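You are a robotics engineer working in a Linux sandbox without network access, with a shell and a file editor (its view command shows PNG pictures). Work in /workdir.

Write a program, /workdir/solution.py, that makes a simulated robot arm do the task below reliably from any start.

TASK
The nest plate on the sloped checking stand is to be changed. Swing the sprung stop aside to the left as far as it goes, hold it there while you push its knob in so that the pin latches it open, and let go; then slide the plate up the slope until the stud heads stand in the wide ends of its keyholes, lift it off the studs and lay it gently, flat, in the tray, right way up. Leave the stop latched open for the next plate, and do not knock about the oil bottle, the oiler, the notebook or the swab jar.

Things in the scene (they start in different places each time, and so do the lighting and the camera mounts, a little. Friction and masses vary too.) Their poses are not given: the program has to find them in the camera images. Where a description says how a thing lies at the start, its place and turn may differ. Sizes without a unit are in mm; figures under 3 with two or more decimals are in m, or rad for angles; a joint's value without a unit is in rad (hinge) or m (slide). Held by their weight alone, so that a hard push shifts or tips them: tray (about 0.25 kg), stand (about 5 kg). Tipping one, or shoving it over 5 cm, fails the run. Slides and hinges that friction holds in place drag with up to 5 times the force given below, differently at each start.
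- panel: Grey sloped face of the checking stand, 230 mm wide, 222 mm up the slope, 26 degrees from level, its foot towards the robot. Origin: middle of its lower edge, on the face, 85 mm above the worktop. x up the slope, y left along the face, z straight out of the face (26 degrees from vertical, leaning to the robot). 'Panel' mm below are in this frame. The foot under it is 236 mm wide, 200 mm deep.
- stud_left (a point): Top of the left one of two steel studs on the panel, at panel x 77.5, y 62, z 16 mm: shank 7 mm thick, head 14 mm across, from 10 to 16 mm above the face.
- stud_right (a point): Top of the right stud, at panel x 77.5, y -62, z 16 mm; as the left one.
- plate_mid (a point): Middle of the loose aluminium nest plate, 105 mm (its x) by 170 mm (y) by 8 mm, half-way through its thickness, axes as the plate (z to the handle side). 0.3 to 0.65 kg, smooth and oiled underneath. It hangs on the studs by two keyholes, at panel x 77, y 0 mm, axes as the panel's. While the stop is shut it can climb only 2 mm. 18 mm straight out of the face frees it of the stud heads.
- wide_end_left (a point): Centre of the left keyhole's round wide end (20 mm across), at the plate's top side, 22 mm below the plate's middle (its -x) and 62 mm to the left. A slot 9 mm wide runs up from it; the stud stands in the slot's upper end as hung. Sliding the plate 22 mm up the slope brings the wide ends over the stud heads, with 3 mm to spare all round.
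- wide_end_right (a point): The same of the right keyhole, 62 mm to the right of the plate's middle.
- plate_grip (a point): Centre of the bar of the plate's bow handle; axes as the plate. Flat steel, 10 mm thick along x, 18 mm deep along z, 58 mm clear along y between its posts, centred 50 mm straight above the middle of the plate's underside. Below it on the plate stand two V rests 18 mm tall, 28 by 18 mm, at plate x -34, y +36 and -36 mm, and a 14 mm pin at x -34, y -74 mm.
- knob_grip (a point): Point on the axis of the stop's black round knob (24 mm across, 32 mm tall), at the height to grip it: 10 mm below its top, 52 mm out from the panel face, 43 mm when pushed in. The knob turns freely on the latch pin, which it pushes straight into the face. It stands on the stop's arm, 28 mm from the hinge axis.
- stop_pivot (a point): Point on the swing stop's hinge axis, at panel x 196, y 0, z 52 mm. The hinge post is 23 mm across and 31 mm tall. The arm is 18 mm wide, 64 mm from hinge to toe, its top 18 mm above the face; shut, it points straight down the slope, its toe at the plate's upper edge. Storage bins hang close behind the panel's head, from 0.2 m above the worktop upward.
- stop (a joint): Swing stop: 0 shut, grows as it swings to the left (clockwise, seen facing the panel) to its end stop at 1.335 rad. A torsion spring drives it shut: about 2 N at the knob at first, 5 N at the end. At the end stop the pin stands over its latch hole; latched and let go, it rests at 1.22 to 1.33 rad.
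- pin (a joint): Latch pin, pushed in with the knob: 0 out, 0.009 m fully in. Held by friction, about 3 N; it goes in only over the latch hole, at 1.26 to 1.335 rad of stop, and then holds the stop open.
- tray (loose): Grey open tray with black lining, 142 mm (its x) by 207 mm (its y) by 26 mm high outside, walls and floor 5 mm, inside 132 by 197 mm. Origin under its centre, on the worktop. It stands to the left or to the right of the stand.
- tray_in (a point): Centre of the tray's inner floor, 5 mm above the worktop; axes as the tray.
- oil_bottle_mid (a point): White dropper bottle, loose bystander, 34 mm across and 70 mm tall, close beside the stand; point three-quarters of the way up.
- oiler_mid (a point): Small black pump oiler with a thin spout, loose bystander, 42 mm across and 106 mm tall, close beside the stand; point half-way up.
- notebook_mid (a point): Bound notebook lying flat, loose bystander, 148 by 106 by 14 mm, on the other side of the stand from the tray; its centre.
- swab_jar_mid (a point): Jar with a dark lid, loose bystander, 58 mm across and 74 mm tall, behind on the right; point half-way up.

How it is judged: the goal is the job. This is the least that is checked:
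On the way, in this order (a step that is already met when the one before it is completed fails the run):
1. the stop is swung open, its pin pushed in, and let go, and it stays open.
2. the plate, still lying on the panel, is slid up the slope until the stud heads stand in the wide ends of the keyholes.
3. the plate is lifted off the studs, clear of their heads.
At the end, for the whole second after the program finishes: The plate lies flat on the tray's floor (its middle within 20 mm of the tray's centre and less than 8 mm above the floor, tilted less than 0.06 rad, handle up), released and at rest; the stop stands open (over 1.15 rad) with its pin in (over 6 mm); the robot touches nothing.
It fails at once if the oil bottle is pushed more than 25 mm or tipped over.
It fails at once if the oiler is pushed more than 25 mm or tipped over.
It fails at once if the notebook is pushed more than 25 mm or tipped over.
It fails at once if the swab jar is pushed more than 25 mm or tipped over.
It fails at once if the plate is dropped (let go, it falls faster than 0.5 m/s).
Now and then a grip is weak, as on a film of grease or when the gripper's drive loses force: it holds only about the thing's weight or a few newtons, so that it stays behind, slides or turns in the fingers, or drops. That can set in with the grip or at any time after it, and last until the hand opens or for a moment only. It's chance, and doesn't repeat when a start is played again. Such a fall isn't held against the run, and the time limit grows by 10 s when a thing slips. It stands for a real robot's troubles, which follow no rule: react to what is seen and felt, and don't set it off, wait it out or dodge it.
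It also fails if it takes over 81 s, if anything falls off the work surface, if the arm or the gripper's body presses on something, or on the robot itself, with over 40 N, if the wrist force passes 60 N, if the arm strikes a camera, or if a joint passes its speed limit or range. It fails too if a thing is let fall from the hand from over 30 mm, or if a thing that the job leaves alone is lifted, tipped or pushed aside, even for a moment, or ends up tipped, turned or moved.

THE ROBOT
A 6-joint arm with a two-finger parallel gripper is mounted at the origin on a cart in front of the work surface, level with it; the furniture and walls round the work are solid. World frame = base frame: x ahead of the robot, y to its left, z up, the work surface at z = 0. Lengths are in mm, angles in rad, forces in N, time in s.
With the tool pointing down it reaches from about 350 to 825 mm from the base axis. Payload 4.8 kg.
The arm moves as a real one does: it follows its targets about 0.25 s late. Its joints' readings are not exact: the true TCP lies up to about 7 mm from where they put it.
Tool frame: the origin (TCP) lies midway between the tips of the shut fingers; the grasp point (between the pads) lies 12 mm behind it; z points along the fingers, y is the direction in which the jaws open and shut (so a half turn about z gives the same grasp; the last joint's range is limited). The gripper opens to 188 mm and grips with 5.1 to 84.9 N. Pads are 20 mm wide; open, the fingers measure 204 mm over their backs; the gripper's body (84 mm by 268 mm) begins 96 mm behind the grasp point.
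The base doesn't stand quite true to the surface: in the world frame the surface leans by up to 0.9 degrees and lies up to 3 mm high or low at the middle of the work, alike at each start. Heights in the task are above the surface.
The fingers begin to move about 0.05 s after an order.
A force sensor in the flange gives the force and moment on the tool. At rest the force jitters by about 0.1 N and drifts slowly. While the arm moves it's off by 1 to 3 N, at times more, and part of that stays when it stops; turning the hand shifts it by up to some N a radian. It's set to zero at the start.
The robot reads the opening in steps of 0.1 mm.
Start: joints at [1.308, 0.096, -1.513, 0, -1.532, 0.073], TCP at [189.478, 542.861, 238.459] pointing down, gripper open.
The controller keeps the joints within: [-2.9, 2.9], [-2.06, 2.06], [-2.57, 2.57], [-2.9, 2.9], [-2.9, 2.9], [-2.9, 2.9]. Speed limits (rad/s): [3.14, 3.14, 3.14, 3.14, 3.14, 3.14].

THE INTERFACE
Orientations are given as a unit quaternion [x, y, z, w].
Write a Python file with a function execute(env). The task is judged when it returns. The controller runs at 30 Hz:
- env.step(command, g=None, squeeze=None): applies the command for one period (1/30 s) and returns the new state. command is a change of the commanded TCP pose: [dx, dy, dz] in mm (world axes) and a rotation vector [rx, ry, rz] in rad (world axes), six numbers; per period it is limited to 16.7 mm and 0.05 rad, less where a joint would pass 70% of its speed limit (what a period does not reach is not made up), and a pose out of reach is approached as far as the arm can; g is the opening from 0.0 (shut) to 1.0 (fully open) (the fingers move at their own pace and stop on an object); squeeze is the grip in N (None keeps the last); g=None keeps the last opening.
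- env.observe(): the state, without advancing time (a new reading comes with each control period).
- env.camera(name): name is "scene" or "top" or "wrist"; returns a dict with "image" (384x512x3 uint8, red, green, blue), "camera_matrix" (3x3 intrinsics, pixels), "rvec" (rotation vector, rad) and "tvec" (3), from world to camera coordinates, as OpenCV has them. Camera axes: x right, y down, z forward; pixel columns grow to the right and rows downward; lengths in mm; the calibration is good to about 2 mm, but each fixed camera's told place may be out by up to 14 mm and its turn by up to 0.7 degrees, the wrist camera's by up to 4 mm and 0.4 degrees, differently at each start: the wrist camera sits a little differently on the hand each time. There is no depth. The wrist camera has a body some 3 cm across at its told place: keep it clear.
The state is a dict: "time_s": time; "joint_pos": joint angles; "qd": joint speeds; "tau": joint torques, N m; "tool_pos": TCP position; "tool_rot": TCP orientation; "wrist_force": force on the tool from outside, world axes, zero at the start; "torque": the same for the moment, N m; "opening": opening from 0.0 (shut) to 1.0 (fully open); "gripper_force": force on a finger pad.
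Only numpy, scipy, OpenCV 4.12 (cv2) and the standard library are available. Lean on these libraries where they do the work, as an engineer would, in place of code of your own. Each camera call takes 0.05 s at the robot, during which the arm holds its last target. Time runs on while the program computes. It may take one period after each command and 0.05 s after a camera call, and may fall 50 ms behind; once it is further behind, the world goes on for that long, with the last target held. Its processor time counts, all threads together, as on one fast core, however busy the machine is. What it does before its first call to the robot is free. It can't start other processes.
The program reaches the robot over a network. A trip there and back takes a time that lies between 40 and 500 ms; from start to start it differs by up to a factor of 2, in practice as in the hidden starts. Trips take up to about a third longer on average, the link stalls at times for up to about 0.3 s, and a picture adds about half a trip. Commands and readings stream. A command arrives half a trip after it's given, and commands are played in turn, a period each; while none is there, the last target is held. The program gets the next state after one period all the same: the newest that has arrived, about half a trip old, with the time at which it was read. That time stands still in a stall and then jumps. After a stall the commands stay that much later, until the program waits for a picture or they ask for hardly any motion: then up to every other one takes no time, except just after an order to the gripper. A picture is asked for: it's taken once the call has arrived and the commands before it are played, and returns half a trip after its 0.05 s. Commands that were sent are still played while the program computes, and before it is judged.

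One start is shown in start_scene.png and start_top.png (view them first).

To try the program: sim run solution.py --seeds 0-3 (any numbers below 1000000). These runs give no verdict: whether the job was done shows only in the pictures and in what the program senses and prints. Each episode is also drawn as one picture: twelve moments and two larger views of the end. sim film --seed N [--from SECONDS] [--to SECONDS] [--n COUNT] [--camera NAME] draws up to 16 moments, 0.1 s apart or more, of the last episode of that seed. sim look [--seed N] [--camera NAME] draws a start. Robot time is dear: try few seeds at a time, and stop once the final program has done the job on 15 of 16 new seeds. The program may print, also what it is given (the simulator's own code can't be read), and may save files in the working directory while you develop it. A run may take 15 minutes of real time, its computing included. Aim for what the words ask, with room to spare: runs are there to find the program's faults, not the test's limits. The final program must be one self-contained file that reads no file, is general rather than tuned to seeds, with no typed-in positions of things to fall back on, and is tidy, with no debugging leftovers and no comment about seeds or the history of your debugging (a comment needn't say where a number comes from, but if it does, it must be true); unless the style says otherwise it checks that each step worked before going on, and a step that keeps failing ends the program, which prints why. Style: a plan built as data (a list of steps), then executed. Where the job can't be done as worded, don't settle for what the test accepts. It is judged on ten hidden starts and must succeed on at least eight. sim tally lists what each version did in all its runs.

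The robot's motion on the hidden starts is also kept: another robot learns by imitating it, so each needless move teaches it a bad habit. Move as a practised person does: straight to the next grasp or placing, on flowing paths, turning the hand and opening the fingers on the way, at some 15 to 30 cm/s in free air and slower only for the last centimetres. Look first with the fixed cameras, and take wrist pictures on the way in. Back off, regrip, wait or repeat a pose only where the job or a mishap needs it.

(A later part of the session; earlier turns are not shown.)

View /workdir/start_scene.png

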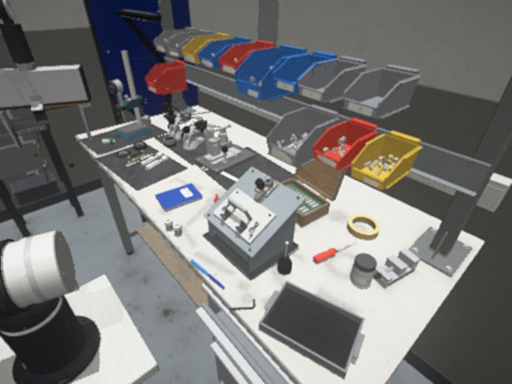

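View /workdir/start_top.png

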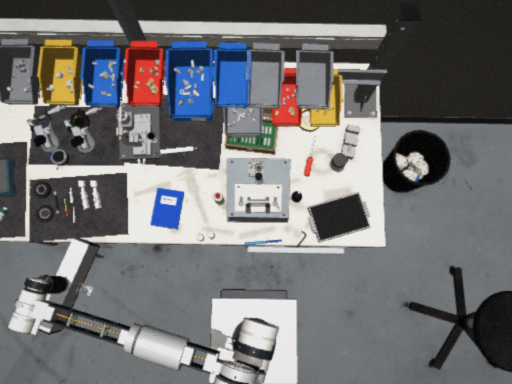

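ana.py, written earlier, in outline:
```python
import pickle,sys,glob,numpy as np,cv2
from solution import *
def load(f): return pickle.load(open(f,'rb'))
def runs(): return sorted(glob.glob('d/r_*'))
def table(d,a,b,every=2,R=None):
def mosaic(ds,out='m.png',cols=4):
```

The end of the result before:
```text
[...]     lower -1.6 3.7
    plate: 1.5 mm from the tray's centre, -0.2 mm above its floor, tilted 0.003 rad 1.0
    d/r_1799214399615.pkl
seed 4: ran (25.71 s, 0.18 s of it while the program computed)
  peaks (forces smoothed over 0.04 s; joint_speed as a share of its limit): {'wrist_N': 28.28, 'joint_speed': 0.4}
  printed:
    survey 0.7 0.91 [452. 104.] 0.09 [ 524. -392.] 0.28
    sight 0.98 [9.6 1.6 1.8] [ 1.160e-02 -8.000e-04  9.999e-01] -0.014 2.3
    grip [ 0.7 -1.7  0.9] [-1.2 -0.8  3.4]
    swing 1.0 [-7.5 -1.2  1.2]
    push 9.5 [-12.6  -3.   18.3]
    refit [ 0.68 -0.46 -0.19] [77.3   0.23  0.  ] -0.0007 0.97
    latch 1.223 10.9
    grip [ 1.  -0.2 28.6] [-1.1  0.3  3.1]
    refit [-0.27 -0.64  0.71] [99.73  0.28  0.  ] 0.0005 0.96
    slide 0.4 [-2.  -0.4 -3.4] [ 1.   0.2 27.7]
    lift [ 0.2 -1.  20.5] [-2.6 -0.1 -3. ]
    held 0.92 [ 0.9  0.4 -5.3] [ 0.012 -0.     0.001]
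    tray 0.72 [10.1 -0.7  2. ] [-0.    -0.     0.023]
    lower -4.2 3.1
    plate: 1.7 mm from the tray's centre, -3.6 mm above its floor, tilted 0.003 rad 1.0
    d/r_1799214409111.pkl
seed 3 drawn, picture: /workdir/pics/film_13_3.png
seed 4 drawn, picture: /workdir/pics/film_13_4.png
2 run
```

```bash
cd /workdir; cat >> ana.py <<'E'
class FakeEnv:
    def __init__(s,d): s.d=d;s.i=0;s.s=d['s0']
    def observe(s): return s.s
    def camera(s,n):
        while s.d['shots'][s.i][0]!=n: s.i+=1
        _,c,s.s,_=s.d['shots'][s.i];s.i+=1;return c
def views(d):
    e=FakeEnv(d);j=Job(e);top=View(e.camera('top'));out=[]
    for k in range(sum(n=='wrist' for n,*_ in d['shots'])-1): out.append(j.camera.look())
    return j,top,out
def draw(v,items,f=2):
    im=cv2.resize(((v.rgb[...,::-1]/255.)**.7*255*(.7+.3*v.mask[...,None])).astype(np.uint8),None,fx=f,fy=f)
    for T,e in items:
        for p in v.project(apply(T,e[:,:3])): cv2.circle(im,tuple(np.clip(p*f+(f-1)/2,-999,9999).round().astype(int)),1,(0,0,255),-1)
    return im
E
cat > t2.py <<'E'
from ana import *
for f in runs():
    d=load(f);j,top,V=views(d);print(f,(inv(j.camera.told_mount)@j.camera.mount)[:3,3])
    st,_=search(top,STAND_FACES,130,pose((520,0,0)),(170,500),np.radians(np.arange(-30,31,5)));st,_=search(V[0],STAND_FACES,130,st,(45,45),[0],2.5);P=st@PANEL_ON_STAND
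    P0=None
    for k,v in enumerate(V[:-2]):
        pl=pose((77 if k<2 else 99.5,0,0))
        P,pl,q=fit_panel_and_plate(v,P,pl,[15,15,15,.03,.03,.04],[.5,.5,.005],(14,10,6,3,2,2,2))
        if P0 is None:P0=P
        sh=[s for s in d['shots'] if s[0]=='wrist'][k+1];i=sh[3]
        vel=(d['log'][i][2]['tool_pos']-d['log'][i-1][2]['tool_pos'])
        print(k,round(q,2),apply(inv(P0)@P,(168,0,50))-(168,0,50),apply(inv(P0)@P,(77,0,50))-(77,0,50),rotvec_of(inv(P0)@P)*1e3,pl[:2,3],sh[2]['qd'])
E
python3 t2.py
cat > t3.py <<'E'
from ana import *
D=[load(f) for f in sorted(glob.glob('d/p1*'))];R0=load('d/fit1.pkl');ims=[];O=[]
for d,r in zip(D,R0):
    dd=dict(s0=d['shots'][0][1],shots=[('wrist',*d['shots'][0][:2],0),('top',d['top'],d['shots'][0][1],0)]+[('wrist',c,s,0) for c,s,_ in d['shots'][1:]])
    j,top,V=views(dd);P=r[1]
    for k in (1,4):
        v=V[k];P,pl,q=fit_panel_and_plate(v,P,pose((77,0,0)),[15,15,15,.02,.02,.04],[.5,.5,.005],(14,10,6,3,2,2));print(k,measure_stop(v,P));O.append((v,P,0,0))
for f in runs():
    j,top,V=views(load(f));st,_=search(top,STAND_FACES,130,pose((520,0,0)),(170,500),np.radians(np.arange(-30,31,5)));st,_=search(V[0],STAND_FACES,130,st,(45,45),[0],2.5);P=st@PANEL_ON_STAND
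    for k in range(3):
        v=V[k];P,pl,q=fit_panel_and_plate(v,P,pose((77 if k<2 else 99.5,0,0)),[15,15,15,.02,.02,.04],[.5,.5,.005],(14,10,6,3,2,2))
        if k: print(k,measure_stop(v,P));O.append((v,P,1.24,9))
for v,P,a,dp in O:
    T=P@pose((*knob_xy(a),-dp));e=knob_edges(knob_xy(a)-apply(inv(P),v.camera[:3,3])[:2]);im=cv2.copyMakeBorder(draw(v,[(T,e)],5),200,200,200,200,0);c=(v.project(apply(T,(0,0,45)))*5).astype(int)+200
    ims.append(im[c[1]-190:c[1]+190,c[0]-190:c[0]+190])
cv2.imwrite('a.png',np.vstack([np.hstack(ims[:5]),np.hstack(ims[5:10])]))
cv2.imwrite('m.png',np.hstack([draw(v,[],2) for f in runs() for v in views(load(f))[2][-2:-1]]))
E
python3 t3.py
```

View /workdir/a.png

View /workdir/m.png

```text
d/r_1799214399615.pkl [-0.97  0.7   1.77]
0 0.97 [ 0. -0. -0.] [0. 0. 0.] [-0. -0. -0.] [77.37 -0.05] [-0.25  0.16  0.07  0.11  0.13 -0.22]
1 0.95 [ 3.06  0.09 -1.66] [ 3.06  0.95 -1.62] [-2.12  0.41 -9.44] [77.36  0.24] [-0.04 -0.14 -0.13  0.02 -0.01  0.25]
2 0.92 [ 0.85 -0.52 -0.61] [ 0.86  0.08 -1.93] [  0.93 -14.54  -6.59] [99.14 -0.42] [-0.  0.  0. -0. -0.  0.]
3 0.97 [ 2.57 -0.82 -1.33] [ 2.57  0.1  -1.39] [  1.56  -0.68 -10.05] [99.73 -0.46] [-0.  0.  0. -0.  0. -0.]
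d/r_1799214409111.pkl [-0.53  2.49 -2.53]
0 0.98 [-0. -0.  0.] [-0. -0.  0.] [ 0.  0. -0.] [77.39 -0.15] [-0.08  0.07  0.03  0.05  0.08 -0.08]
1 0.97 [ 1.36 -0.91 -0.68] [ 1.37 -0.81 -0.02] [ 5.22  7.28 -1.18] [77.06  0.25] [ 0.   -0.09 -0.1  -0.   -0.    0.2 ]
2 0.96 [ 1.96 -2.24 -0.17] [ 1.98 -1.94  1.24] [13.75 15.45 -3.47] [99.09  0.39] [-0.  0.  0. -0.  0. -0.]
1 (np.float64(-0.006195965953226863), np.float64(1.7061994315240185))
4 (np.float64(0.028910496614840624), np.float64(2.744772883068498))
1 (np.float64(0.004843346239237009), np.float64(0.3156092757390212))
4 (np.float64(0.022624640535846362), np.float64(2.8481053422957987))
1 (np.float64(0.005696716110394996), np.float64(2.037287343235114))
4 (np.float64(0.00019669384871140363), np.float64(1.716960741575814))
Traceback (most recent call last):
  File "/workdir/t3.py", line 12, in <module>
    if k: print(k,measure_stop(v,P));O.append((v,P,1.24,9))
                  ~~~~~~~~~~~~^^^^^
  File "/workdir/solution.py", line 282, in measure_stop
    raise StepFailed("the knob was not recognised")
solution.StepFailed: the knob was not recognised
```

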